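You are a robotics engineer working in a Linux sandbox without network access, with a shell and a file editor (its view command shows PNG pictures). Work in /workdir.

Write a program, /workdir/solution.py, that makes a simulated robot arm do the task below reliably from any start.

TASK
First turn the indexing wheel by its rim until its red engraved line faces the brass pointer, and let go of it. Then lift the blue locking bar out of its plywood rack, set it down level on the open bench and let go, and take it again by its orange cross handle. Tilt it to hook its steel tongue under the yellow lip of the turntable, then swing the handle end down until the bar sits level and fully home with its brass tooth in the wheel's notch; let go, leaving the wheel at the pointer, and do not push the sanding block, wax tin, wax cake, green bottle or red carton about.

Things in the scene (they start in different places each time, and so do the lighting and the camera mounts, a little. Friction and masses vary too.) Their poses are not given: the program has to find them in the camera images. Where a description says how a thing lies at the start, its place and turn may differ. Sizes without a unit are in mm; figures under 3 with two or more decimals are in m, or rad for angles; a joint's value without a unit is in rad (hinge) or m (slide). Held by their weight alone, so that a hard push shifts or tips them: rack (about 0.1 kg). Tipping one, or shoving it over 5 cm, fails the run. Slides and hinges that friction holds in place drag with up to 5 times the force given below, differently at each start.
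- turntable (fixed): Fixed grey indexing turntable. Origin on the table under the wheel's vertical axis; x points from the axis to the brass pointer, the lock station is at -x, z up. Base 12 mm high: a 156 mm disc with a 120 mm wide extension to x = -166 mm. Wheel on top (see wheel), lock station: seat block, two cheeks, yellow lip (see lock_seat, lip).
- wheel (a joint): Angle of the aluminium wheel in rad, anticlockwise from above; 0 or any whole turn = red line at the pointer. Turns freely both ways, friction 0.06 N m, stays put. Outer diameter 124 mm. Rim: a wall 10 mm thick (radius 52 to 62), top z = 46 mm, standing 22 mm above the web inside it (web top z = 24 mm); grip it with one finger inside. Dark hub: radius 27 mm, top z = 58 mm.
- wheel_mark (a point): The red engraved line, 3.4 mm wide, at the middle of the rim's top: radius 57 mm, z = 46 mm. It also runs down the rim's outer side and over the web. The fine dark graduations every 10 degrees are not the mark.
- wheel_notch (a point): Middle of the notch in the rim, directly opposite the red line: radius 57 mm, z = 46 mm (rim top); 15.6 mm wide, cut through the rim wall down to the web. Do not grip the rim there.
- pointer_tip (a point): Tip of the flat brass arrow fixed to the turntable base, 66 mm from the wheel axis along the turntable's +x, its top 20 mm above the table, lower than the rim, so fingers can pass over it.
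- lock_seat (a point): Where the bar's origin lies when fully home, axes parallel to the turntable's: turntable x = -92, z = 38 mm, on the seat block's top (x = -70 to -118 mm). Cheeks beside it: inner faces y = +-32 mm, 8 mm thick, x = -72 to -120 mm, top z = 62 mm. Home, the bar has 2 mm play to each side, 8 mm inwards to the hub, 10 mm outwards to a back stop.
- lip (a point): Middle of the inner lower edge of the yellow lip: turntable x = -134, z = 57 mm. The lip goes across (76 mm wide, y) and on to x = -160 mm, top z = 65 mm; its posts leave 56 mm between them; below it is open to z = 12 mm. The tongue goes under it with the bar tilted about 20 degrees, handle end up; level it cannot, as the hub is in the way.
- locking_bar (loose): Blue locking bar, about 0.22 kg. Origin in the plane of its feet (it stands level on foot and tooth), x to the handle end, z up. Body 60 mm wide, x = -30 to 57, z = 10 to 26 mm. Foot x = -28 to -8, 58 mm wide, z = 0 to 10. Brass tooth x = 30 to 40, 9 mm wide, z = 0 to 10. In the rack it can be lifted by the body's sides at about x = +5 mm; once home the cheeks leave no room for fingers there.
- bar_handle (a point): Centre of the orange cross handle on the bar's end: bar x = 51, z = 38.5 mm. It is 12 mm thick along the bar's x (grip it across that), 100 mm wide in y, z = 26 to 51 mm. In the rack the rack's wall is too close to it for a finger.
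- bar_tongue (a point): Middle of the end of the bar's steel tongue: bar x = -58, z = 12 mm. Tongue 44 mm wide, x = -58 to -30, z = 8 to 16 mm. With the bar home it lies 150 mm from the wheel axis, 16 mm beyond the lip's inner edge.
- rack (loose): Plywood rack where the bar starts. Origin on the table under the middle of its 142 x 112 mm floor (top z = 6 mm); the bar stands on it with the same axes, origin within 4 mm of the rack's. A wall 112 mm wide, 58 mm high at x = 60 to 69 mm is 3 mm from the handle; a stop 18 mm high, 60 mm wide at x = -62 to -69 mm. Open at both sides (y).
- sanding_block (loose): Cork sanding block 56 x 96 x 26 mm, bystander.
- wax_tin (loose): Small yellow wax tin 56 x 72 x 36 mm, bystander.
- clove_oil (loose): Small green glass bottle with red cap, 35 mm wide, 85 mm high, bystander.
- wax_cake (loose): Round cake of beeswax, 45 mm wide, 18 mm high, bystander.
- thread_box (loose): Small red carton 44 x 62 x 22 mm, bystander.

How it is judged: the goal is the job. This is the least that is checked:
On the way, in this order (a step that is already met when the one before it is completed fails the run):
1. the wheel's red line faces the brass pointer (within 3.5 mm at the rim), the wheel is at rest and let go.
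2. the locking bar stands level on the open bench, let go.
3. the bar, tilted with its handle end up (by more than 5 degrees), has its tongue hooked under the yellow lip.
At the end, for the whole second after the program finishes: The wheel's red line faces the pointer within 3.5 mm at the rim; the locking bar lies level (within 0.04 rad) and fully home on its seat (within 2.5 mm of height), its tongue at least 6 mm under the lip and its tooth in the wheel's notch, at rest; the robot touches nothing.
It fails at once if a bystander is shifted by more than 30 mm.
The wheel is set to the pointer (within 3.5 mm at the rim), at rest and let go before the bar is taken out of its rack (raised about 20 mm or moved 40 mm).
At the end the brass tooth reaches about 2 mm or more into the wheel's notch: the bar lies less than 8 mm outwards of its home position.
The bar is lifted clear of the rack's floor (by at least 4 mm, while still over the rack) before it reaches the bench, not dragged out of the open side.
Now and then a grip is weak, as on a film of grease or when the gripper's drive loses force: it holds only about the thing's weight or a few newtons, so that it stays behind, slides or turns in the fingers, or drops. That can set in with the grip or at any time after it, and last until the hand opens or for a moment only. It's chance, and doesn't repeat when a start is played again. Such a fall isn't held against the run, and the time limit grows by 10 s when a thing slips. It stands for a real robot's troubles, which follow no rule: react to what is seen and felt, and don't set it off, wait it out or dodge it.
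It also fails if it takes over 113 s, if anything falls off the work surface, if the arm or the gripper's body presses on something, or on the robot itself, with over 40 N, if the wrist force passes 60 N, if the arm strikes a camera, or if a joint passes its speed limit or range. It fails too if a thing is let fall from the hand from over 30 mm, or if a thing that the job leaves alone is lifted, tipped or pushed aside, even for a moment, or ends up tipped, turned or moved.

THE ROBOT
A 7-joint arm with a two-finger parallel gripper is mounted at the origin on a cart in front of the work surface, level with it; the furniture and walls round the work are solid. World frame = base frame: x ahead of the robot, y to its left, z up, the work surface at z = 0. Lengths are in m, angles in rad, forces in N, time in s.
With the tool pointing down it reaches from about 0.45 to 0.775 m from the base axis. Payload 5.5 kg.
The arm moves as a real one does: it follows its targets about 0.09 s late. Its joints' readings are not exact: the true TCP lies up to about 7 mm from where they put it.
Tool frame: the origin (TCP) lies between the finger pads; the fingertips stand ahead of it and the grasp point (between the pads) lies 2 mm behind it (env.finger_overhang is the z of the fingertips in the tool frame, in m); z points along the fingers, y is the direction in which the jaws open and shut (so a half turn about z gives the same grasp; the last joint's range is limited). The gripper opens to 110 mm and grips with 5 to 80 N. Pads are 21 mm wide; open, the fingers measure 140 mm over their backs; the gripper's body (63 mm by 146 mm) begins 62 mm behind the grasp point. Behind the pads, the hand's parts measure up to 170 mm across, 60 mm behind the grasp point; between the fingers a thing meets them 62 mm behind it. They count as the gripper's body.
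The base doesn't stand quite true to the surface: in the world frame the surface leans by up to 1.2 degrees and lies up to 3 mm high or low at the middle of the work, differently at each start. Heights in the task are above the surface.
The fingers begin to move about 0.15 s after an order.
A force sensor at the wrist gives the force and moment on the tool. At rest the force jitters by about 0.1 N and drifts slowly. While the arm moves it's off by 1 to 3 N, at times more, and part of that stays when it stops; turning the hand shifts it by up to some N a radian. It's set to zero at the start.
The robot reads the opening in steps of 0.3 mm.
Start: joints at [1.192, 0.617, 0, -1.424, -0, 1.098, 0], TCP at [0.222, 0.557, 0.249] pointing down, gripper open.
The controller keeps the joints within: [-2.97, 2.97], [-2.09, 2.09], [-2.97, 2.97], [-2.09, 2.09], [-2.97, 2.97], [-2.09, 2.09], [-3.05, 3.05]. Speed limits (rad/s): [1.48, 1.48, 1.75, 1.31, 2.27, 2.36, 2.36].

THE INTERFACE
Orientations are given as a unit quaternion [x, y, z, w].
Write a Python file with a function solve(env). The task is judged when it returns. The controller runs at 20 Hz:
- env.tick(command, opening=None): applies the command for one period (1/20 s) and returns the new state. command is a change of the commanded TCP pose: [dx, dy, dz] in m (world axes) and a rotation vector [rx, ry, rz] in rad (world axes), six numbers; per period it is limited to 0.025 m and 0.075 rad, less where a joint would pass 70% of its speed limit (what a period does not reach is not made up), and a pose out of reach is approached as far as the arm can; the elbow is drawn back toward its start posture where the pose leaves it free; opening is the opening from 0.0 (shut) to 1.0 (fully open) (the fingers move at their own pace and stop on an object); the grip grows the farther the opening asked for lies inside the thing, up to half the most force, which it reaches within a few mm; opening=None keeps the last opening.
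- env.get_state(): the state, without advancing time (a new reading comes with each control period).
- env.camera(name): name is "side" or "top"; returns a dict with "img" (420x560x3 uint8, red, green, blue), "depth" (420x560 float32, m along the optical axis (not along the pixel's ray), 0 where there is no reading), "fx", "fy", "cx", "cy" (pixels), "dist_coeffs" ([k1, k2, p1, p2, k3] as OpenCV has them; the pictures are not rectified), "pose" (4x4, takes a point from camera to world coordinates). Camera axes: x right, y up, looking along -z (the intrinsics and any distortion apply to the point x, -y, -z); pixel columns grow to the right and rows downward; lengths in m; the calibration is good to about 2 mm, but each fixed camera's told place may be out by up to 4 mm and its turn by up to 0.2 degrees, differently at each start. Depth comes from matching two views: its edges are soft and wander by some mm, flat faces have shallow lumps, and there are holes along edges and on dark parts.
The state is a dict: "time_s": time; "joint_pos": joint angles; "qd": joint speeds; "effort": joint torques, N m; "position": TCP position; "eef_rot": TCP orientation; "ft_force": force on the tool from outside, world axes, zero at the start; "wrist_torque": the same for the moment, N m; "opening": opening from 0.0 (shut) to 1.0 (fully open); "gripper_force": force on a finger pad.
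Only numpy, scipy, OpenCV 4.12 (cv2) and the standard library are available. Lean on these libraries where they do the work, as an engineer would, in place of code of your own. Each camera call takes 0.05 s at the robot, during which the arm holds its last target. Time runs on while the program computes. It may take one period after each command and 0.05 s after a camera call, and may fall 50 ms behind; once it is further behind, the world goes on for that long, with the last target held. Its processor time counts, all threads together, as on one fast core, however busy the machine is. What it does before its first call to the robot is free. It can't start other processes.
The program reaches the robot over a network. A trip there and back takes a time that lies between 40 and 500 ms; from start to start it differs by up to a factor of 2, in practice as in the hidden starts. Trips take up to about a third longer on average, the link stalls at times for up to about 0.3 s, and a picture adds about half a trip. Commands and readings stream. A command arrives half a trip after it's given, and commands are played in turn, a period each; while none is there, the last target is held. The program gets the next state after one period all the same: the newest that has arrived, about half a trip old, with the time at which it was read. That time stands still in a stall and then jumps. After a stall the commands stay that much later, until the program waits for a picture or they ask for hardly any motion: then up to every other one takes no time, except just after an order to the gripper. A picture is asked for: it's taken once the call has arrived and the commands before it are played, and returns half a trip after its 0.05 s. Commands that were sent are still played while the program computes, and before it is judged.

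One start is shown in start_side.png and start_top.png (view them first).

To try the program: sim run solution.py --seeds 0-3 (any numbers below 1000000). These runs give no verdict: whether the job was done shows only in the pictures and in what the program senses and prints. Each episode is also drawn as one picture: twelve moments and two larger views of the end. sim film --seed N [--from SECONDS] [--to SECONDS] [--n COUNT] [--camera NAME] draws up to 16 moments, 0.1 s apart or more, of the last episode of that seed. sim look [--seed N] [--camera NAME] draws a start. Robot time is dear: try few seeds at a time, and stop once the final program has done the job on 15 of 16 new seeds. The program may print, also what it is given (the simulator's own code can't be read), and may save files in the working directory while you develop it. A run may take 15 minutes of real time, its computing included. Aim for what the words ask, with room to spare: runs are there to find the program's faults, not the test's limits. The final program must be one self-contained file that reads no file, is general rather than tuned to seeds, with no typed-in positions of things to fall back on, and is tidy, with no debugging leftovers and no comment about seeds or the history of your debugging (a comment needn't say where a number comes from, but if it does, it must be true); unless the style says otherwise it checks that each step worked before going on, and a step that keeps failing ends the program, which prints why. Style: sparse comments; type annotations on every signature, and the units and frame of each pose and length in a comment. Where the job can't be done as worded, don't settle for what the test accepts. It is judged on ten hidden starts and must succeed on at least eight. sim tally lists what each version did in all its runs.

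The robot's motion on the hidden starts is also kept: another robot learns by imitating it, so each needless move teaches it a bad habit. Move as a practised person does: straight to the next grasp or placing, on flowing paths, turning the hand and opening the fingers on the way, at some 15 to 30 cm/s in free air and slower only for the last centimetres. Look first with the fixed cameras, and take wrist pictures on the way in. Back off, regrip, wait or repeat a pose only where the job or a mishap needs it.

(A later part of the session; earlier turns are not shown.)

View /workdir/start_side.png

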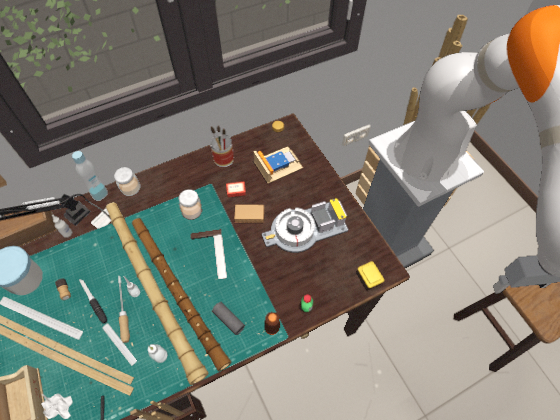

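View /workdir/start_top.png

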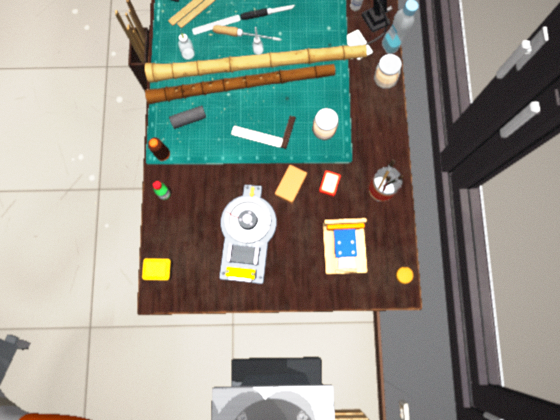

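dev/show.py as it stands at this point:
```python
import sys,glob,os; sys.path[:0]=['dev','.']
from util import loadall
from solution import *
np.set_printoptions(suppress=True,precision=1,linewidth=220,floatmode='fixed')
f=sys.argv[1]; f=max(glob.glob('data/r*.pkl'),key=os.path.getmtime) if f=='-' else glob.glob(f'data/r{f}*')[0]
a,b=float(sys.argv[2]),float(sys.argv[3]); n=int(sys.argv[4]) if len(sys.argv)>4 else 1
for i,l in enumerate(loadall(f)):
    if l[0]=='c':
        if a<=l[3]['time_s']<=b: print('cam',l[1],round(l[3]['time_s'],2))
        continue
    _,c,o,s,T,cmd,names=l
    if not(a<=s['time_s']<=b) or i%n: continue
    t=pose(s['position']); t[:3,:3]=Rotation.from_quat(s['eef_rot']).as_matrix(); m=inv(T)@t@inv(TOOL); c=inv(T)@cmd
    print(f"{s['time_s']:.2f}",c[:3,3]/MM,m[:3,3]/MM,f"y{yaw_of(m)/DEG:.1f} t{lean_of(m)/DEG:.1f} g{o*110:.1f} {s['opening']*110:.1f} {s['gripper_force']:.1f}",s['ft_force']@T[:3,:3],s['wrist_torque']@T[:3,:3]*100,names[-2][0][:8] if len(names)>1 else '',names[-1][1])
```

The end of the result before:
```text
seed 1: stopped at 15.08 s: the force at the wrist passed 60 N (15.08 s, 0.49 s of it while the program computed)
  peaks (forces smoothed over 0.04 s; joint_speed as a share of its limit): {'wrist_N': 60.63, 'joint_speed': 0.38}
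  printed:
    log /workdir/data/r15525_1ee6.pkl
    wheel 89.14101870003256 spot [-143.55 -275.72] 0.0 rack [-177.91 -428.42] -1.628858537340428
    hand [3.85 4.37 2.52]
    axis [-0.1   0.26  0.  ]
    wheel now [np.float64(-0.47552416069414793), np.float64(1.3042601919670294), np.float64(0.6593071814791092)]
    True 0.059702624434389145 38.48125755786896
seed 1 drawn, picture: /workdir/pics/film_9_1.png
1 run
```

```bash
cd /workdir; python3 dev/show.py - 4.5 16
```

```text
4.52 [-28.3  49.0  53.4] [-29.2  51.3  65.5] y120.0 t0.0 g23.0 23.1 0.0 [ 0.4 -0.0 -0.1] [ 0.8 -0.6  0.8] turn_whe 774
4.57 [-28.3  48.9  51.1] [-29.0  50.5  62.4] y120.0 t0.0 g23.0 23.1 0.0 [ 0.4 -0.2 -0.1] [ 0.9 -1.6 -0.3] turn_whe 774
4.64 [-28.2  48.9  49.0] [-28.7  49.7  58.5] y120.0 t0.0 g23.0 23.1 0.0 [ 0.5 -0.6  0.2] [-0.3 -2.6 -0.5] turn_whe 774
4.69 [-28.2  48.9  47.4] [-28.5  49.3  56.0] y120.0 t0.0 g23.0 23.1 0.0 [ 0.2 -1.0 -0.6] [-0.4 -2.1 -1.2] turn_whe 774
4.74 [-28.2  48.9  46.2] [-28.4  49.1  53.6] y120.0 t0.0 g23.0 23.1 0.0 [ 0.6 -0.2 -0.0] [-0.6 -2.3 -0.7] turn_whe 774
4.79 [-28.2  48.9  45.5] [-28.3  49.0  51.4] y120.0 t0.0 g23.0 23.1 0.0 [-0.5 -0.0  0.1] [ 0.4 -2.1  0.0] turn_whe 774
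4.83 [-28.2  48.9  45.1] [-28.3  48.9  50.0] y120.0 t0.0 g23.0 23.1 0.0 [ 0.2  0.3 -0.5] [-0.1 -1.7 -0.8] turn_whe 774
4.88 [-28.2  48.9  45.0] [-28.3  48.9  47.9] y120.0 t0.0 g23.0 23.1 0.0 [-0.1 -0.3 -0.3] [ 0.7 -1.3  1.1] turn_whe 774
4.92 [-28.2  48.9  45.0] [-28.3  48.9  46.8] y120.0 t0.0 g9.0 23.1 0.0 [-0.4  0.1 -0.7] [ 0.8 -2.3  0.1] turn_whe 774
4.99 [-28.2  48.9  45.0] [-28.3  48.9  45.7] y120.0 t0.0 g9.0 23.1 0.0 [-0.5 -0.3 -0.0] [ 0.9 -2.9  0.3] turn_whe 774
5.03 [-28.2  48.9  45.0] [-28.3  48.9  45.3] y120.0 t0.0 g9.0 23.1 0.0 [-0.3 -0.1 -0.1] [ 0.7 -1.0  0.2] turn_whe 774
5.09 [-28.2  48.9  45.0] [-28.3  48.9  45.1] y120.0 t0.0 g9.0 23.1 0.0 [-0.3 -0.0  0.1] [ 0.2 -2.2 -0.2] turn_whe 774
5.13 [-28.2  48.9  45.0] [-28.3  48.9  45.0] y120.0 t0.0 g9.0 23.1 0.0 [0.1 0.0 0.2] [-0.3 -2.0 -0.4] turn_whe 774
5.18 [-28.2  48.9  45.0] [-28.3  48.9  45.0] y120.0 t0.0 g9.0 23.1 0.0 [-0.2  0.1  0.4] [ 0.3 -2.0  0.9] turn_whe 774
5.23 [-28.2  48.9  45.0] [-28.3  48.9  45.0] y120.0 t0.0 g9.0 21.3 0.0 [-0.2  0.2  0.3] [ 0.4 -1.5 -0.5] turn_whe 774
5.29 [-28.2  48.9  45.0] [-28.3  48.9  45.0] y120.0 t0.0 g9.0 12.8 0.0 [-0.3  0.1  0.2] [ 0.1 -2.3 -0.5] turn_whe 774
5.34 [-28.2  48.9  45.0] [-28.4  49.1  45.0] y120.0 t0.0 g9.0 10.6 26.4 [-2.5  2.8  2.3] [ 39.6  39.5 -10.5] turn_whe 774
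5.38 [-28.2  48.9  45.0] [-28.4  49.2  45.0] y120.0 t0.0 g9.0 10.3 39.0 [-2.4  2.7  1.4] [ 62.1  41.3 -13.4] turn_whe 774
5.43 [-28.4  49.2  45.0] [-28.4  49.2  45.0] y120.0 t0.0 g9.0 10.3 39.0 [-2.1  2.7  1.6] [ 58.6  39.0 -13.9] turn_whe 774
5.49 [-28.4  49.2  45.0] [-28.4  49.2  45.0] y120.0 t0.0 g9.0 10.3 39.0 [-2.1  2.7  1.4] [ 58.8  39.1 -13.8] turn_whe 774
5.54 [-28.4  49.2  45.0] [-28.4  49.2  45.0] y120.0 t0.0 g9.0 10.3 39.0 [-2.0  2.8  1.8] [ 58.0  39.0 -13.3] turn_whe 774
5.58 [-28.4  49.2  45.0] [-28.4  49.2  45.0] y120.0 t0.0 g9.0 10.3 39.0 [-1.5  1.4  1.1] [ 29.2  21.8 -13.7] turn_whe 774
5.64 [-28.4  49.2  45.0] [-28.4  49.2  45.0] y120.0 t0.0 g9.0 10.3 39.0 [-0.5  0.2  0.2] [  6.5   6.4 -12.6] turn_whe 774
5.67 [-28.2  49.3  45.0] [-28.4  49.2  45.0] y120.0 t0.0 g9.0 10.3 39.0 [-0.3  0.1  0.2] [  1.9   3.8 -13.4] turn_whe 774
5.74 [-27.8  49.6  45.0] [-28.4  49.2  45.0] y120.0 t0.0 g9.0 10.3 39.0 [-0.4 -0.0  0.2] [  0.8   1.8 -14.5] turn_whe 774
5.79 [-27.2  49.9  45.0] [-28.5  49.2  45.0] y120.0 t0.0 g9.0 10.3 39.0 [-0.5 -0.2 -0.1] [  2.3   3.5 -13.3] turn_whe 774
5.84 [-26.4  50.3  45.0] [-28.5  49.2  45.0] y119.9 t0.0 g9.0 10.3 39.0 [-2.0 -1.2  1.5] [-16.0  37.2  -9.6] turn_whe 774
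5.87 [-25.4  50.9  45.0] [-28.4  49.3  45.0] y119.8 t0.0 g9.0 10.3 39.0 [-3.1 -1.9  2.7] [-29.3  55.9  -6.2] turn_whe 774
5.94 [-24.1  51.5  45.0] [-28.0  49.5  45.0] y119.2 t0.0 g9.0 10.3 39.0 [-3.4 -0.8  2.0] [-15.7  52.5  -2.2] turn_whe 774
5.99 [-22.6  52.1  45.0] [-27.4  49.9  45.0] y118.5 t0.0 g9.0 10.3 39.0 [-4.3 -1.2  2.0] [-15.3  50.8  -2.2] turn_whe 774
6.03 [-20.9  52.9  45.0] [-26.7  50.2  45.0] y117.7 t0.0 g9.0 10.3 39.0 [-3.3 -1.7  2.6] [-15.8  50.6  -1.5] turn_whe 774
6.09 [-19.0  53.6  45.0] [-25.6  50.8  45.0] y116.4 t0.0 g9.0 10.3 39.0 [-2.7 -0.6  1.9] [-17.3  49.4  -0.8] turn_whe 774
6.13 [-16.8  54.3  45.0] [-24.5  51.3  45.0] y115.3 t0.0 g9.0 10.3 39.0 [-2.3 -0.7  1.3] [-17.0  48.4  -0.2] turn_whe 774
6.19 [-14.5  55.0  45.0] [-22.8  52.0  45.0] y113.4 t0.0 g9.0 10.3 39.0 [-2.7 -0.1  1.3] [-20.1  46.4  -1.8] turn_whe 774
6.24 [-12.3  55.5  45.0] [-21.1  52.7  45.0] y111.6 t0.0 g9.0 10.3 39.0 [-3.0 -0.2  1.8] [-21.4  45.3  -0.5] turn_whe 774
6.28 [-10.1  55.9  45.0] [-19.9  53.2  45.0] y110.2 t0.0 g9.0 10.3 39.0 [-3.0 -0.9  1.7] [-20.8  45.0  -1.3] turn_whe 774
6.34 [-7.8 56.3 45.0] [-17.1  54.1  44.9] y107.2 t0.0 g9.0 10.3 39.0 [-3.7 -1.0 -0.1] [-26.6  42.7  -0.8] turn_whe 774
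6.38 [-5.5 56.5 45.0] [-15.6  54.6  44.9] y105.7 t0.0 g9.0 10.3 39.0 [-3.4 -0.4  0.3] [-28.1  41.4  -0.3] turn_whe 774
6.44 [-3.3 56.6 45.0] [-12.7  55.3  44.9] y102.6 t0.0 g9.0 10.3 39.0 [-1.8 -1.2  0.3] [-29.8  38.0   0.4] turn_whe 774
6.49 [-1.0 56.7 45.0] [-10.4  55.7  44.9] y100.2 t0.0 g9.0 10.3 39.1 [-2.3 -1.9 -0.8] [-28.9  34.7   1.7] turn_whe 774
6.54 [ 1.3 56.6 45.0] [-8.2 56.1 44.9] y97.9 t0.0 g9.0 10.3 39.1 [-2.2 -0.3 -0.4] [-25.2  30.5   4.0] turn_whe 774
6.58 [ 3.6 56.5 45.0] [-6.3 56.3 44.9] y95.9 t0.0 g9.0 10.3 39.1 [-2.6 -0.5 -0.0] [-20.6  26.2   5.5] turn_whe 774
6.63 [ 5.9 56.3 45.0] [-4.0 56.5 44.9] y93.6 t0.0 g9.0 10.3 39.2 [-1.5 -1.0 -0.9] [-15.9  20.5   7.2] turn_whe 774
6.69 [ 8.2 55.9 45.0] [-1.3 56.6 44.9] y90.8 t0.0 g9.0 10.3 39.2 [-2.7 -0.9 -0.5] [-8.9 12.7  9.3] turn_whe 774
6.74 [10.5 55.5 45.0] [ 1.0 56.6 44.9] y88.4 t0.0 g9.0 10.3 39.3 [-1.3 -0.7 -1.2] [-1.2  6.7 12.8] turn_whe 774
6.79 [12.7 55.0 45.0] [ 3.3 56.5 44.9] y86.1 t0.0 g9.0 10.3 39.4 [-1.3  1.0 -3.7] [ 4.7 -1.3 13.6] turn_whe 774
6.83 [15.0 54.4 45.0] [ 5.2 56.3 44.9] y84.1 t0.0 g9.0 10.3 39.4 [-0.6  1.6 -5.0] [ 9.1 -5.6 15.7] turn_whe 774
6.89 [17.2 53.7 45.0] [ 7.9 56.0 44.9] y81.3 t0.0 g9.0 10.3 39.4 [-0.1  0.5 -3.7] [ 12.5 -10.5  16.6] turn_whe 774
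6.93 [19.4 53.0 45.0] [ 9.8 55.7 44.9] y79.4 t0.0 g9.0 10.3 39.5 [-1.4  2.2 -3.6] [ 18.1 -14.1  17.3] turn_whe 774
6.97 [21.6 52.1 45.0] [11.7 55.3 44.9] y77.4 t0.0 g9.0 10.3 39.5 [-0.5  2.8 -3.5] [ 22.9 -19.0  18.3] turn_whe 774
7.04 [23.7 51.2 45.0] [14.8 54.6 44.9] y74.2 t0.0 g9.0 10.3 39.5 [ 1.3  2.5 -4.5] [ 27.2 -23.2  19.2] turn_whe 774
7.09 [25.8 50.2 45.0] [17.0 53.9 44.9] y71.9 t0.0 g9.0 10.3 39.5 [ 0.7  2.8 -4.7] [ 29.4 -28.4  19.8] turn_whe 774
7.14 [27.8 49.1 45.0] [19.2 53.2 44.9] y69.5 t0.0 g9.0 10.3 39.5 [ 1.1  3.8 -4.5] [ 32.9 -31.6  21.1] turn_whe 774
7.19 [29.8 47.9 45.0] [21.4 52.3 44.9] y67.2 t0.0 g9.0 10.3 39.6 [ 0.7  3.6 -5.6] [ 36.4 -36.7  21.3] turn_whe 774
7.24 [31.8 46.6 45.0] [23.5 51.4 44.8] y64.8 t0.0 g9.0 10.3 39.6 [ 1.0  2.3 -6.2] [ 39.4 -40.6  21.3] turn_whe 774
7.28 [33.7 45.3 45.0] [25.2 50.6 44.9] y62.9 t0.0 g9.0 10.3 39.6 [ 1.3  1.5 -6.0] [ 40.6 -44.3  21.8] turn_whe 774
7.33 [35.5 43.8 45.0] [27.3 49.5 44.8] y60.5 t0.0 g9.0 10.3 39.6 [ 1.0  3.0 -5.2] [ 43.0 -47.2  21.1] turn_whe 774
7.39 [37.3 42.3 45.0] [29.7 48.2 44.8] y57.8 t0.0 g9.0 10.3 39.6 [ 1.2  2.6 -6.2] [ 46.1 -53.0  21.0] turn_whe 774
7.44 [39.0 40.8 45.0] [31.6 46.9 44.8] y55.5 t0.0 g9.0 10.3 39.6 [ 2.3  4.2 -5.3] [ 47.7 -57.6  21.3] turn_whe 774
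7.49 [40.6 39.1 45.0] [33.5 45.5 44.8] y53.1 t0.0 g9.0 10.3 39.6 [ 2.6  2.9 -5.6] [ 45.9 -61.5  20.9] turn_whe 774
7.54 [42.2 37.5 45.0] [35.3 44.1 44.8] y50.8 t0.0 g9.0 10.3 39.6 [ 1.5  3.4 -6.1] [ 39.7 -62.7  22.1] turn_whe 774
7.58 [43.5 35.9 45.0] [36.8 42.9 44.8] y48.9 t0.0 g9.0 10.3 39.6 [ 2.4  3.5 -6.7] [ 41.1 -67.9  23.1] turn_whe 774
7.64 [44.7 34.4 45.0] [38.9 41.1 44.8] y46.1 t0.0 g9.0 10.3 39.6 [ 2.2  3.5 -6.9] [ 42.4 -74.3  22.5] turn_whe 774
7.69 [45.6 33.2 45.0] [40.5 39.5 44.8] y43.8 t0.0 g9.0 10.3 39.6 [ 3.0  2.6 -7.2] [ 44.9 -81.2  21.2] turn_whe 774
7.72 [46.5 32.0 45.0] [41.6 38.4 44.8] y42.3 t0.0 g9.0 10.3 39.6 [ 4.0  3.2 -7.1] [ 46.2 -85.3  20.6] turn_whe 774
7.79 [47.1 31.1 45.0] [43.4 36.3 44.8] y39.5 t0.0 g9.0 10.3 39.6 [ 3.0  3.1 -6.5] [ 46.7 -90.1  19.7] turn_whe 774
7.84 [47.6 30.3 45.0] [44.6 34.9 44.8] y37.6 t0.0 g9.0 10.3 39.6 [ 3.9  5.0 -7.2] [ 46.6 -94.3  18.6] turn_whe 774
7.89 [48.0 29.8 45.0] [45.6 33.6 44.8] y35.9 t0.0 g9.0 10.3 39.5 [ 4.6  3.9 -8.4] [ 46.2 -97.5  18.7] turn_whe 774
7.94 [48.2 29.4 45.0] [46.4 32.4 44.8] y34.5 t0.0 g9.0 10.3 39.5 [ 5.0  3.2 -7.0] [ 43.8 -97.7  18.9] turn_whe 774
7.98 [48.4 29.2 45.0] [47.0 31.6 44.8] y33.5 t0.0 g9.0 10.3 39.5 [ 4.2  3.4 -7.2] [ 39.3 -95.6  18.5] turn_whe 774
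8.04 [48.4 29.2 45.0] [47.6 30.7 44.8] y32.4 t0.0 g9.0 10.3 39.5 [ 4.4  4.1 -9.0] [  47.4 -102.6   17.8] turn_whe 774
8.07 [48.4 29.2 45.0] [47.9 30.3 44.8] y31.9 t0.0 g9.0 10.3 39.5 [ 4.2  4.6 -8.2] [  48.8 -101.8   16.0] turn_whe 774
8.14 [48.4 29.2 45.0] [48.3 29.8 44.8] y31.2 t0.0 g20.0 10.3 39.5 [ 4.8  3.9 -8.0] [ 47.2 -97.9  15.0] turn_whe 774
8.19 [48.4 29.2 45.0] [48.4 29.6 44.8] y31.0 t0.0 g20.0 10.3 39.5 [ 5.0  4.5 -8.9] [  48.9 -102.7   15.2] turn_whe 774
8.24 [48.4 29.2 45.0] [48.5 29.5 44.8] y30.9 t0.0 g20.0 10.3 39.5 [ 4.6  4.1 -8.6] [ 46.4 -99.6  16.6] turn_whe 774
8.29 [48.4 29.2 45.0] [48.5 29.5 44.8] y30.9 t0.0 g20.0 10.3 39.5 [ 4.4  4.2 -8.4] [ 44.7 -98.2  15.7] turn_whe 774
8.34 [48.4 29.2 45.0] [48.5 29.5 44.8] y30.9 t0.0 g20.0 10.3 39.5 [ 4.7  3.8 -8.5] [ 44.6 -96.3  15.5] turn_whe 774
8.39 [48.5 29.0 45.0] [48.6 29.2 44.8] y30.9 t0.0 g20.0 10.3 39.4 [ 4.5  3.8 -8.6] [ 44.5 -96.2  15.2] move 785
8.44 [48.5 29.0 45.1] [48.5 29.2 44.8] y30.8 t0.0 g20.0 13.4 0.0 [-0.6  0.7 -0.2] [-1.9 -6.2  0.6] move 785
8.49 [48.5 29.0 45.8] [48.5 29.0 44.9] y30.8 t0.0 g20.0 17.5 0.0 [-0.8  0.9  0.0] [ 0.3 -1.8  1.1] move 785
8.53 [48.5 29.0 47.4] [48.5 29.0 45.0] y30.8 t0.0 g20.0 18.8 0.0 [-1.0  0.9 -0.0] [ 0.9 -1.2  0.6] move 785
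8.58 [48.5 29.0 50.4] [48.5 29.0 45.0] y30.8 t0.0 g20.0 19.7 0.0 [-1.0  1.0 -0.1] [ 2.0 -1.0  1.9] move 785
8.64 [48.5 29.0 55.0] [48.5 28.9 45.3] y30.8 t0.0 g20.0 20.0 0.0 [-1.2  1.0 -0.3] [ 0.5 -1.2  2.1] move 785
8.69 [48.4 28.8 60.9] [48.4 29.0 46.1] y30.8 t0.0 g20.0 20.0 0.0 [-1.1  0.7 -1.2] [ 1.8 -2.1  0.8] move 785
8.74 [47.9 27.8 67.4] [48.4 28.9 47.8] y30.8 t0.0 g20.0 20.0 0.0 [-0.9  0.4 -1.7] [ 0.8 -1.8  0.8] move 785
8.78 [46.8 25.3 73.7] [48.4 29.0 50.2] y30.8 t0.0 g20.0 20.0 0.0 [-0.5  0.7 -1.8] [ 0.5 -2.6  1.9] move 785
8.84 [44.6 20.6 78.9] [48.3 28.9 55.2] y30.8 t0.0 g80.0 20.0 0.0 [-0.7 -0.0 -0.9] [ 3.3 -2.3  1.0] move 785
8.89 [41.2 13.6 82.5] [48.2 28.5 60.7] y30.9 t0.0 g80.0 20.0 0.0 [-1.4  0.8 -1.6] [ 5.9 -3.5  1.5] move 785
8.94 [36.8  4.3 84.7] [47.6 27.4 66.8] y31.1 t0.0 g80.0 20.0 0.0 [-1.2  2.5 -1.1] [ 9.6 -4.5  1.9] move 785
8.98 [31.5 -6.6 85.7] [46.7 25.3 71.9] y31.4 t0.0 g80.0 20.0 0.0 [-0.4  2.0  0.5] [10.5 -6.3  0.7] move 785
9.04 [ 25.9 -18.4  85.9] [44.3 20.2 77.8] y32.0 t0.0 g80.0 20.0 0.0 [0.4 2.2 0.5] [14.5 -7.9  0.4] move 785
9.09 [ 20.1 -30.6  85.9] [41.1 13.3 81.6] y32.9 t0.0 g80.0 20.0 0.0 [-0.6  2.7  0.4] [13.7 -8.3  1.0] move 785
9.13 [ 14.3 -42.8  85.8] [37.7  6.0 83.6] y33.8 t0.0 g80.0 21.6 0.0 [-0.7  2.9  1.8] [10.2 -7.3  0.4] move 785
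9.17 [  8.5 -55.0  85.7] [34.5 -0.8 84.7] y34.6 t0.0 g80.0 29.1 0.0 [-0.5  2.2  0.7] [ 9.2 -6.0  0.9] move 785
9.24 [  2.6 -67.1  85.6] [ 26.4 -17.8  85.7] y36.7 t0.0 g80.0 55.3 0.0 [0.3 1.1 1.4] [ 3.7 -2.7  1.0] move 785
9.28 [ -3.2 -79.3  85.5] [ 21.7 -27.8  85.8] y38.0 t0.0 g80.0 69.4 0.0 [0.2 0.7 0.9] [ 2.3 -2.4  0.8] move 785
9.34 [ -9.0 -91.5  85.4] [ 14.9 -42.0  85.8] y39.7 t0.0 g80.0 76.9 0.0 [-2.0 -0.1 -0.0] [ 0.7 -1.4  1.3] move 785
9.39 [ -14.8 -103.7   85.3] [  9.1 -54.2  85.7] y41.3 t0.0 g80.0 78.8 0.0 [-1.9  0.7 -1.4] [ 1.3 -1.1  2.3] move 785
9.43 [ -20.6 -115.9   85.2] [  4.2 -64.3  85.7] y42.5 t0.0 g80.0 79.4 0.0 [-1.1  1.3  0.8] [ 1.5 -1.2  1.4] move 785
9.49 [ -26.4 -128.1   85.0] [ -2.6 -78.5  85.5] y44.3 t0.0 g80.0 80.0 0.0 [-1.4  1.7 -1.7] [ 1.3 -1.3  1.2] move 785
9.54 [ -32.2 -140.2   84.9] [ -8.4 -90.7  85.4] y45.8 t0.0 g80.0 80.0 0.0 [-0.8  1.2  0.5] [ 0.6 -1.0  0.8] move 785
9.58 [ -38.1 -152.4   84.8] [ -13.2 -100.8   85.3] y47.1 t0.0 g80.0 80.0 0.0 [-0.8  2.4  2.1] [ 1.1 -1.7  0.3] move 785
9.63 [ -43.9 -164.6   84.7] [ -19.0 -113.0   85.2] y48.7 t0.0 g80.0 80.0 0.0 [-2.2  0.4  0.1] [ 0.8 -1.6  0.7] move 785
9.68 [ -49.7 -176.8   84.6] [ -24.9 -125.2   85.1] y50.2 t0.0 g80.0 80.0 0.0 [-0.3 -0.7  0.5] [ 1.6 -2.0  1.1] move 785
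9.74 [ -55.5 -189.0   84.5] [ -31.6 -139.4   85.0] y52.0 t0.0 g80.0 80.0 0.0 [-0.0 -0.1  1.0] [ 1.9 -1.5  0.3] move 785
9.78 [ -61.3 -201.2   84.4] [ -36.5 -149.5   84.8] y53.3 t0.0 g80.0 80.0 0.0 [-1.0 -0.6  2.0] [ 1.3 -1.6  0.8] move 785
9.82 [ -67.1 -213.3   84.2] [ -41.3 -159.7   84.7] y54.5 t0.0 g80.0 80.0 0.0 [0.6 0.7 1.5] [ 1.3 -2.2 -0.1] move 785
9.89 [ -73.0 -225.5   84.1] [ -49.1 -175.9   84.6] y56.6 t0.0 g80.0 80.0 0.0 [-0.8 -0.5  0.3] [ 2.1 -2.3  0.6] move 785
9.94 [ -78.8 -237.7   84.0] [ -54.9 -188.1   84.5] y58.1 t0.0 g80.0 80.0 0.0 [-0.8  0.4 -1.0] [ 1.1 -2.1  1.0] move 785
9.98 [ -84.6 -249.9   83.9] [ -59.7 -198.2   84.4] y59.4 t0.0 g80.0 80.0 0.0 [-0.1  1.2 -0.8] [ 1.7 -1.7  0.0] move 785
10.04 [ -90.4 -262.1   83.8] [ -66.5 -212.5   84.3] y61.2 t0.0 g80.0 80.0 0.0 [ 0.9 -0.4  0.8] [ 2.0 -1.0  0.6] move 785
10.09 [ -96.2 -274.2   83.7] [ -72.3 -224.6   84.1] y62.7 t0.0 g80.0 80.0 0.0 [ 0.8  0.0 -0.2] [ 1.7 -1.4 -0.1] move 785
10.14 [-102.0 -286.4   83.5] [ -78.1 -236.8   84.0] y64.2 t0.0 g80.0 80.0 0.0 [ 0.4 -1.4  1.3] [ 2.0 -2.7  0.2] move 785
10.19 [-107.8 -298.6   83.4] [ -84.0 -249.0   83.9] y65.8 t0.0 g80.0 80.0 0.0 [-0.5  1.8  2.1] [ 2.4 -0.8  0.5] move 785
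10.24 [-113.7 -310.8   83.3] [ -89.8 -261.2   83.8] y67.3 t0.0 g80.0 80.0 0.0 [-0.5 -0.1  2.0] [ 1.2 -1.6 -0.1] move 785
10.28 [-119.5 -323.0   83.2] [ -94.6 -271.3   83.7] y68.6 t0.0 g80.0 80.0 0.0 [ 0.7 -1.8  0.8] [ 1.0 -2.1  1.3] move 785
10.34 [-125.3 -335.2   83.0] [-101.4 -285.5   83.6] y70.4 t0.0 g80.0 80.0 0.0 [ 0.4 -1.8  0.5] [ 1.4 -1.8 -0.2] move 785
10.39 [-131.1 -347.3   82.8] [-107.2 -297.7   83.4] y71.9 t0.0 g80.0 80.0 0.0 [-0.3 -0.1  0.2] [ 0.7 -0.6  0.6] move 785
10.43 [-136.9 -359.5   82.6] [-111.1 -305.8   83.3] y72.9 t0.0 g80.0 80.0 0.0 [-1.0 -0.2  0.7] [ 1.9 -1.0 -0.5] move 785
10.48 [-142.7 -371.7   82.3] [-117.9 -320.0   83.2] y74.7 t0.0 g80.0 80.0 0.0 [ 0.8 -1.3  0.1] [ 2.1 -2.3  1.0] move 785
10.53 [-148.5 -383.8   82.0] [-123.7 -332.2   83.0] y76.2 t0.0 g80.0 80.0 0.0 [-0.8 -0.8 -0.9] [ 1.8 -2.5  0.3] move 785
10.58 [-154.1 -395.5   81.8] [-129.5 -344.4   82.8] y77.8 t0.0 g80.0 80.0 0.0 [ 0.2  1.1 -0.4] [ 1.5 -3.1  0.4] move 785
10.63 [-159.1 -406.1   81.5] [-135.3 -356.6   82.6] y79.3 t0.0 g80.0 80.0 0.0 [-0.1 -0.6 -1.6] [ 1.6 -2.5  1.1] move 785
10.68 [-163.3 -414.9   81.3] [-141.1 -368.7   82.4] y80.8 t0.0 g80.0 80.0 0.0 [-2.0 -1.3  0.8] [ 1.2 -1.4  0.7] move 785
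10.72 [-166.4 -421.4   81.2] [-145.9 -378.8   82.2] y82.1 t0.0 g80.0 80.0 0.0 [-1.6  0.2 -0.7] [ 0.3 -1.3  0.0] move 785
10.79 [-168.4 -425.5   81.1] [-153.3 -394.2   81.8] y84.0 t0.0 g80.0 80.0 0.0 [-1.5  1.4 -0.3] [-3.8  0.2 -0.2] move 785
10.83 [-169.5 -427.7   81.0] [-157.5 -403.0   81.6] y85.1 t0.0 g80.0 80.0 0.0 [-2.6  1.6  0.7] [-6.6  1.4  0.4] move 785
10.89 [-169.8 -428.5   81.0] [-162.6 -413.3   81.4] y86.4 t0.0 g80.0 80.0 0.0 [-1.7 -1.4 -0.5] [-10.7   3.5   0.0] move 785
10.94 [-169.9 -428.7   81.0] [-165.8 -420.0   81.2] y87.2 t0.0 g80.0 80.0 0.0 [-0.9 -0.8  1.5] [-11.4   4.7  -0.5] look 786
10.99 [-169.9 -428.7   81.0] [-168.0 -424.4   81.1] y87.7 t0.0 g80.0 80.0 0.0 [-1.3 -2.4  0.5] [-9.8  3.0  0.8] look 786
cam side 11.29
cam top 11.58
11.63 [-169.9 -428.7   81.0] [-169.9 -428.6   81.0] y88.4 t0.0 g80.0 80.0 0.0 [-0.5  0.2  0.0] [ 1.0 -2.8  0.1] look 786
11.68 [-169.9 -428.7   81.0] [-169.9 -428.6   81.0] y88.4 t0.0 g80.0 80.0 0.0 [-0.5 -0.1 -0.2] [ 1.5 -2.4  0.6] move 788
11.71 [-169.9 -428.7   80.9] [-169.9 -428.6   81.0] y88.4 t0.0 g80.0 80.0 0.0 [-0.4  0.1 -0.1] [ 3.3 -1.2 -0.2] move 788
11.78 [-169.9 -428.7   80.2] [-169.9 -428.6   81.0] y88.4 t0.0 g80.0 80.0 0.0 [-0.5 -0.1 -0.2] [ 2.8 -1.9  0.4] move 788
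11.83 [-169.9 -428.7   78.6] [-169.9 -428.7   81.0] y88.4 t0.0 g80.0 80.0 0.0 [-0.5  0.1  0.1] [ 2.0 -2.9  0.5] move 788
11.88 [-169.9 -428.7   75.6] [-169.9 -428.7   80.9] y88.4 t0.0 g80.0 80.0 0.0 [-0.6  0.1  0.3] [ 2.1 -2.7  0.5] move 788
11.93 [-169.9 -428.7   71.1] [-169.9 -428.7   80.5] y88.4 t0.0 g80.0 80.0 0.0 [-0.4 -0.2  1.0] [ 2.3 -1.5 -0.1] move 788
11.98 [-169.9 -428.7   65.2] [-169.9 -428.7   79.4] y88.4 t0.0 g80.0 80.0 0.0 [-0.3 -0.8  1.1] [ 2.4 -2.1  0.2] move 788
12.03 [-169.9 -428.7   58.5] [-169.8 -428.7   77.7] y88.4 t0.0 g80.0 80.0 0.0 [ 0.2 -0.6  1.4] [ 1.9 -1.7  0.2] move 788
12.08 [-169.9 -428.7   51.7] [-169.8 -428.8   73.9] y88.4 t0.0 g80.0 80.0 0.0 [0.2 0.1 0.3] [ 1.7 -0.8  0.7] move 788
12.13 [-169.9 -428.7   45.4] [-169.8 -428.7   69.3] y88.4 t0.0 g80.0 80.0 0.0 [-0.4  0.4  0.0] [ 1.7 -1.3  0.0] move 788
12.18 [-169.9 -428.7   40.0] [-169.8 -428.8   64.0] y88.4 t0.0 g80.0 80.0 0.0 [-0.7  0.6  1.7] [ 1.4 -2.2 -0.5] move 788
12.22 [-169.9 -428.7   35.5] [-169.8 -428.7   58.7] y88.4 t0.0 g80.0 80.0 0.0 [-0.7  1.0  1.7] [ 3.0 -1.4 -0.3] move 788
12.28 [-169.9 -428.7   32.1] [-169.9 -428.7   51.3] y88.4 t0.0 g80.0 80.0 0.0 [-0.5 -0.0 -0.9] [ 1.9 -1.3  0.3] move 788
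12.33 [-169.9 -428.7   29.6] [-169.9 -428.7   45.4] y88.4 t0.0 g80.0 80.0 0.0 [ 0.1 -1.0 -0.8] [ 2.1 -1.8  0.5] move 788
12.38 [-169.9 -428.7   27.9] [-170.0 -428.6   40.1] y88.4 t0.0 g80.0 80.0 0.0 [-0.3 -0.2 -1.5] [ 1.4 -1.9 -0.5] move 788
12.43 [-169.9 -428.7   26.8] [-170.0 -428.6   35.7] y88.4 t0.0 g80.0 80.0 0.0 [-0.7 -0.6 -0.5] [ 3.7 -0.7  0.3] move 788
12.48 [-169.9 -428.7   26.3] [-170.0 -428.6   32.3] y88.4 t0.0 g80.0 80.0 0.0 [-1.2  0.6 -0.5] [ 2.4 -2.2  0.4] move 788
12.53 [-169.9 -428.7   26.0] [-170.0 -428.6   29.8] y88.4 t0.0 g80.0 80.0 0.0 [-0.9  0.1 -0.2] [ 2.1 -1.3 -0.5] move 788
12.58 [-169.9 -428.7   26.0] [-170.0 -428.6   28.1] y88.4 t0.0 g58.5 80.0 0.0 [-0.2  0.5 -0.6] [ 1.7 -1.2  0.1] grip 789
12.63 [-169.9 -428.7   26.0] [-170.0 -428.6   27.0] y88.4 t0.0 g58.5 80.0 0.0 [-0.7  0.3  0.2] [ 2.3 -1.2 -0.4] grip 789
12.67 [-169.9 -428.7   26.0] [-170.0 -428.6   26.5] y88.4 t0.0 g58.5 80.0 0.0 [-0.6  0.3  0.4] [ 2.8 -1.9 -0.4] grip 789
12.72 [-169.9 -428.7   26.0] [-170.0 -428.6   26.1] y88.4 t0.0 g58.5 80.0 0.0 [-0.8  0.2  0.1] [ 2.7 -1.8  0.1] grip 789
12.78 [-169.9 -428.7   26.0] [-170.0 -428.6   26.0] y88.4 t0.0 g58.5 80.0 0.0 [-0.7  0.4  0.2] [ 1.4 -1.4 -0.8] grip 789
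12.83 [-169.9 -428.7   26.0] [-169.9 -428.6   26.0] y88.4 t0.0 g58.5 80.0 0.0 [-0.8  0.3  0.2] [ 1.6 -1.3 -0.4] grip 789
12.88 [-169.9 -428.7   26.0] [-169.9 -428.6   26.0] y88.4 t0.0 g58.5 76.9 0.0 [-0.5  0.5  0.2] [ 1.6 -1.2 -0.8] grip 789
12.93 [-169.9 -428.7   26.0] [-169.9 -428.6   26.0] y88.4 t0.0 g58.5 64.7 0.3 [-1.2  0.8  0.5] [10.8  9.0  1.4] grip 789
12.98 [-169.9 -428.7   26.0] [-169.9 -428.6   26.0] y88.4 t0.0 g58.5 60.6 0.3 [-0.6  0.9 -0.1] [15.0 -1.8  1.7] grip 789
13.03 [-169.9 -428.7   26.0] [-169.9 -428.6   26.0] y88.4 t0.0 g58.5 59.7 38.5 [-0.5  0.9 -0.1] [13.2 -2.9  1.1] grip 789
13.08 [-169.9 -428.7   26.0] [-169.9 -428.6   26.0] y88.4 t0.0 g58.5 59.7 39.8 [-0.7  0.8 -0.1] [11.4 -0.3  0.6] move 792
13.13 [-169.9 -428.7   26.1] [-169.9 -428.6   26.0] y88.4 t0.0 g58.5 59.7 39.8 [-0.8  0.6  0.2] [10.1 -2.1  0.0] move 792
13.18 [-169.9 -428.7   26.4] [-169.9 -428.6   26.0] y88.4 t0.0 g58.5 59.7 39.8 [-0.7  0.7 -0.3] [ 9.7 -0.9  0.3] move 792
13.23 [-170.0 -428.7   27.3] [-169.9 -428.6   26.0] y88.4 t0.0 g58.5 59.7 39.8 [-0.7  0.6 -0.3] [ 9.7 -1.7  0.3] move 792
13.28 [-170.2 -428.6   29.0] [-170.0 -428.6   26.0] y88.4 t0.0 g58.5 59.7 39.8 [-0.4  0.4 -1.8] [ 2.9 -3.3 -0.4] move 792
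13.33 [-170.9 -428.6   31.8] [-170.0 -428.6   26.1] y88.4 t0.0 g58.5 59.7 39.8 [-0.5  0.3 -2.6] [ 2.1  0.1 -0.2] move 792
13.38 [-172.2 -428.5   35.6] [-170.1 -428.6   26.6] y88.4 t0.0 g58.5 59.7 39.8 [-0.5  0.6 -3.1] [ 1.9 -0.1  0.4] move 792
13.43 [-174.0 -428.0   40.5] [-170.2 -428.5   27.7] y88.4 t0.0 g58.5 59.7 39.8 [-0.6  0.2 -3.2] [ 2.8 -1.3 -0.9] move 792
13.47 [-175.9 -426.8   46.7] [-170.4 -428.5   28.9] y88.4 t0.0 g58.5 59.7 39.8 [-0.5 -0.4 -2.8] [ 2.7 -2.5 -0.0] move 792
13.53 [-177.5 -424.2   53.8] [-171.5 -428.4   32.4] y88.4 t0.0 g58.5 59.7 39.8 [-0.2  0.3 -3.9] [ 1.5 -4.8  0.3] move 792
13.57 [-178.1 -419.9   61.3] [-172.5 -428.2   35.6] y88.4 t0.0 g58.5 59.7 39.8 [-0.2 -0.7 -3.3] [-2.1 -4.7  0.6] move 792
13.62 [-177.4 -413.5   68.4] [-174.1 -427.6   40.6] y88.4 t0.0 g58.5 59.7 39.8 [-0.0 -1.1 -3.5] [-4.4 -2.4 -0.5] move 792
13.68 [-175.4 -404.9   74.3] [-176.1 -425.9   47.6] y88.4 t0.0 g58.5 59.7 39.8 [-0.4 -2.4 -3.9] [-7.4  2.9 -0.3] move 792
13.73 [-172.4 -394.6   78.4] [-177.4 -423.1   54.6] y88.4 t0.0 g58.5 59.7 39.8 [-1.6 -1.9 -2.7] [-13.8   8.8  -1.1] move 792
13.78 [-168.8 -382.9   80.8] [-177.7 -418.5   61.7] y88.4 t0.0 g58.5 59.7 39.8 [-2.4 -3.0 -1.3] [-15.0  10.4  -0.5] move 792
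13.83 [-165.0 -370.6   81.6] [-176.7 -411.9   68.4] y88.5 t0.0 g58.5 59.7 39.8 [-0.8 -3.1 -2.3] [-14.1  10.2  -0.1] move 792
13.88 [-161.1 -358.0   81.0] [-174.7 -403.4   73.9] y88.6 t0.0 g58.5 59.7 39.8 [-0.9 -3.6 -0.2] [-12.4   6.8  -0.6] move 792
13.93 [-157.3 -345.7   79.2] [-172.2 -395.0   77.3] y88.7 t0.0 g58.5 59.7 39.8 [-0.7  1.6  0.0] [12.0  1.0  1.1] move 792
13.98 [-153.6 -333.8   76.0] [-168.5 -382.8   80.0] y88.8 t0.0 g58.5 59.7 39.8 [-1.2 -0.6  0.0] [-8.3  4.3  0.4] move 792
14.03 [-150.0 -322.3   71.3] [-165.0 -371.3   80.9] y89.0 t0.0 g58.5 59.7 39.8 [-1.0 -1.3 -1.1] [-1.8  3.5  0.2] move 792
14.08 [-146.6 -311.4   65.2] [-161.2 -359.1   80.5] y89.1 t0.0 g58.5 59.7 39.8 [ 0.6 -0.6 -0.9] [2.9 0.5 1.0] move 792
14.13 [-143.5 -301.3   58.4] [-157.4 -346.9   78.7] y89.2 t0.0 g58.5 59.7 39.8 [-0.4  0.2 -0.7] [ 5.9  1.6 -0.2] move 792
14.18 [-140.8 -292.6   51.6] [-153.7 -335.0   75.5] y89.4 t0.0 g58.5 59.7 39.8 [ 1.9 -0.9  1.4] [ 7.5 -1.2 -0.3] move 792
14.22 [-138.6 -285.6   45.5] [-150.7 -325.4   71.8] y89.5 t0.0 g58.5 59.7 39.8 [-1.5  0.4  1.7] [5.2 0.1 0.5] move 792
14.28 [-137.1 -280.6   40.2] [-147.3 -314.4   66.2] y89.6 t0.0 g58.5 59.7 39.8 [-0.6  0.3  0.1] [ 6.7 -1.5 -1.3] move 792
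14.31 [-136.1 -277.7   35.9] [-145.2 -307.5   62.0] y89.7 t0.0 g58.5 59.7 39.8 [-0.3  0.8 -1.8] [11.4 -1.6  0.2] move 792
14.38 [-135.7 -276.2   32.4] [-141.1 -293.9   52.3] y89.8 t0.0 g58.5 59.7 39.8 [-0.4  1.7 -1.3] [15.1 -4.2  0.6] move 792
14.43 [-135.6 -275.8   29.6] [-139.0 -286.9   46.2] y89.9 t0.0 g58.5 59.7 39.8 [ 0.1  2.9 -3.4] [16.5 -4.3 -0.0] move 792
14.48 [-135.5 -275.7   27.2] [-137.4 -281.7   41.0] y90.0 t0.0 g58.5 59.7 39.8 [-0.4  3.2 -4.2] [15.5 -5.2  0.1] move 792
14.53 [-135.5 -275.7   25.3] [-136.5 -278.5   36.6] y90.0 t0.0 g58.5 59.7 39.8 [-0.4  2.4 -3.7] [14.4 -3.2  0.8] move 792
14.58 [-135.5 -275.7   23.7] [-136.0 -276.7   32.9] y90.0 t0.0 g58.5 59.7 39.8 [-0.5  2.1 -3.3] [ 9.7 -2.0  0.2] move 792
14.61 [-135.5 -275.7   22.4] [-135.9 -276.2   31.4] y90.0 t0.0 g58.5 59.7 39.8 [ 0.1  1.2 -2.8] [ 8.2 -1.8 -0.1] move 792
14.68 [-135.5 -275.7   21.4] [-135.7 -275.7   27.5] y90.0 t0.0 g58.5 59.7 39.8 [-0.4  0.2 -2.8] [ 2.4 -1.3 -0.6] move 792
14.73 [-135.5 -275.7   20.4] [-135.7 -275.7   25.5] y90.0 t0.0 g58.5 59.7 39.8 [-0.9  0.4 -2.6] [ 2.0  0.5 -0.1] move 792
14.78 [-135.5 -275.7   19.6] [-135.7 -275.7   23.9] y90.0 t0.0 g58.5 59.7 39.8 [-0.3 -0.3 -2.7] [ 1.4 -0.4 -0.1] move 792
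14.82 [-135.5 -275.7   18.9] [-135.7 -275.6   22.8] y90.0 t0.0 g58.5 59.7 39.8 [-0.5 -0.3 -2.4] [ 1.1  0.7 -0.1] move 792
14.88 [-135.5 -275.7   18.5] [-135.7 -275.7   21.6] y90.0 t0.0 g58.5 59.7 39.8 [-0.4 -0.1 -2.1] [2.2 1.1 0.8] move 792
14.93 [-135.5 -275.7   18.2] [-135.7 -275.7   20.5] y90.0 t0.0 g58.5 59.7 39.8 [-0.8  0.3 -2.5] [ 1.5  0.4 -0.4] move 792
14.97 [-135.5 -275.7   18.0] [-135.6 -275.7   19.9] y90.0 t0.0 g58.5 59.7 39.8 [-8.2  5.2 36.4] [ 67.4 152.2  -5.9] move 792
```

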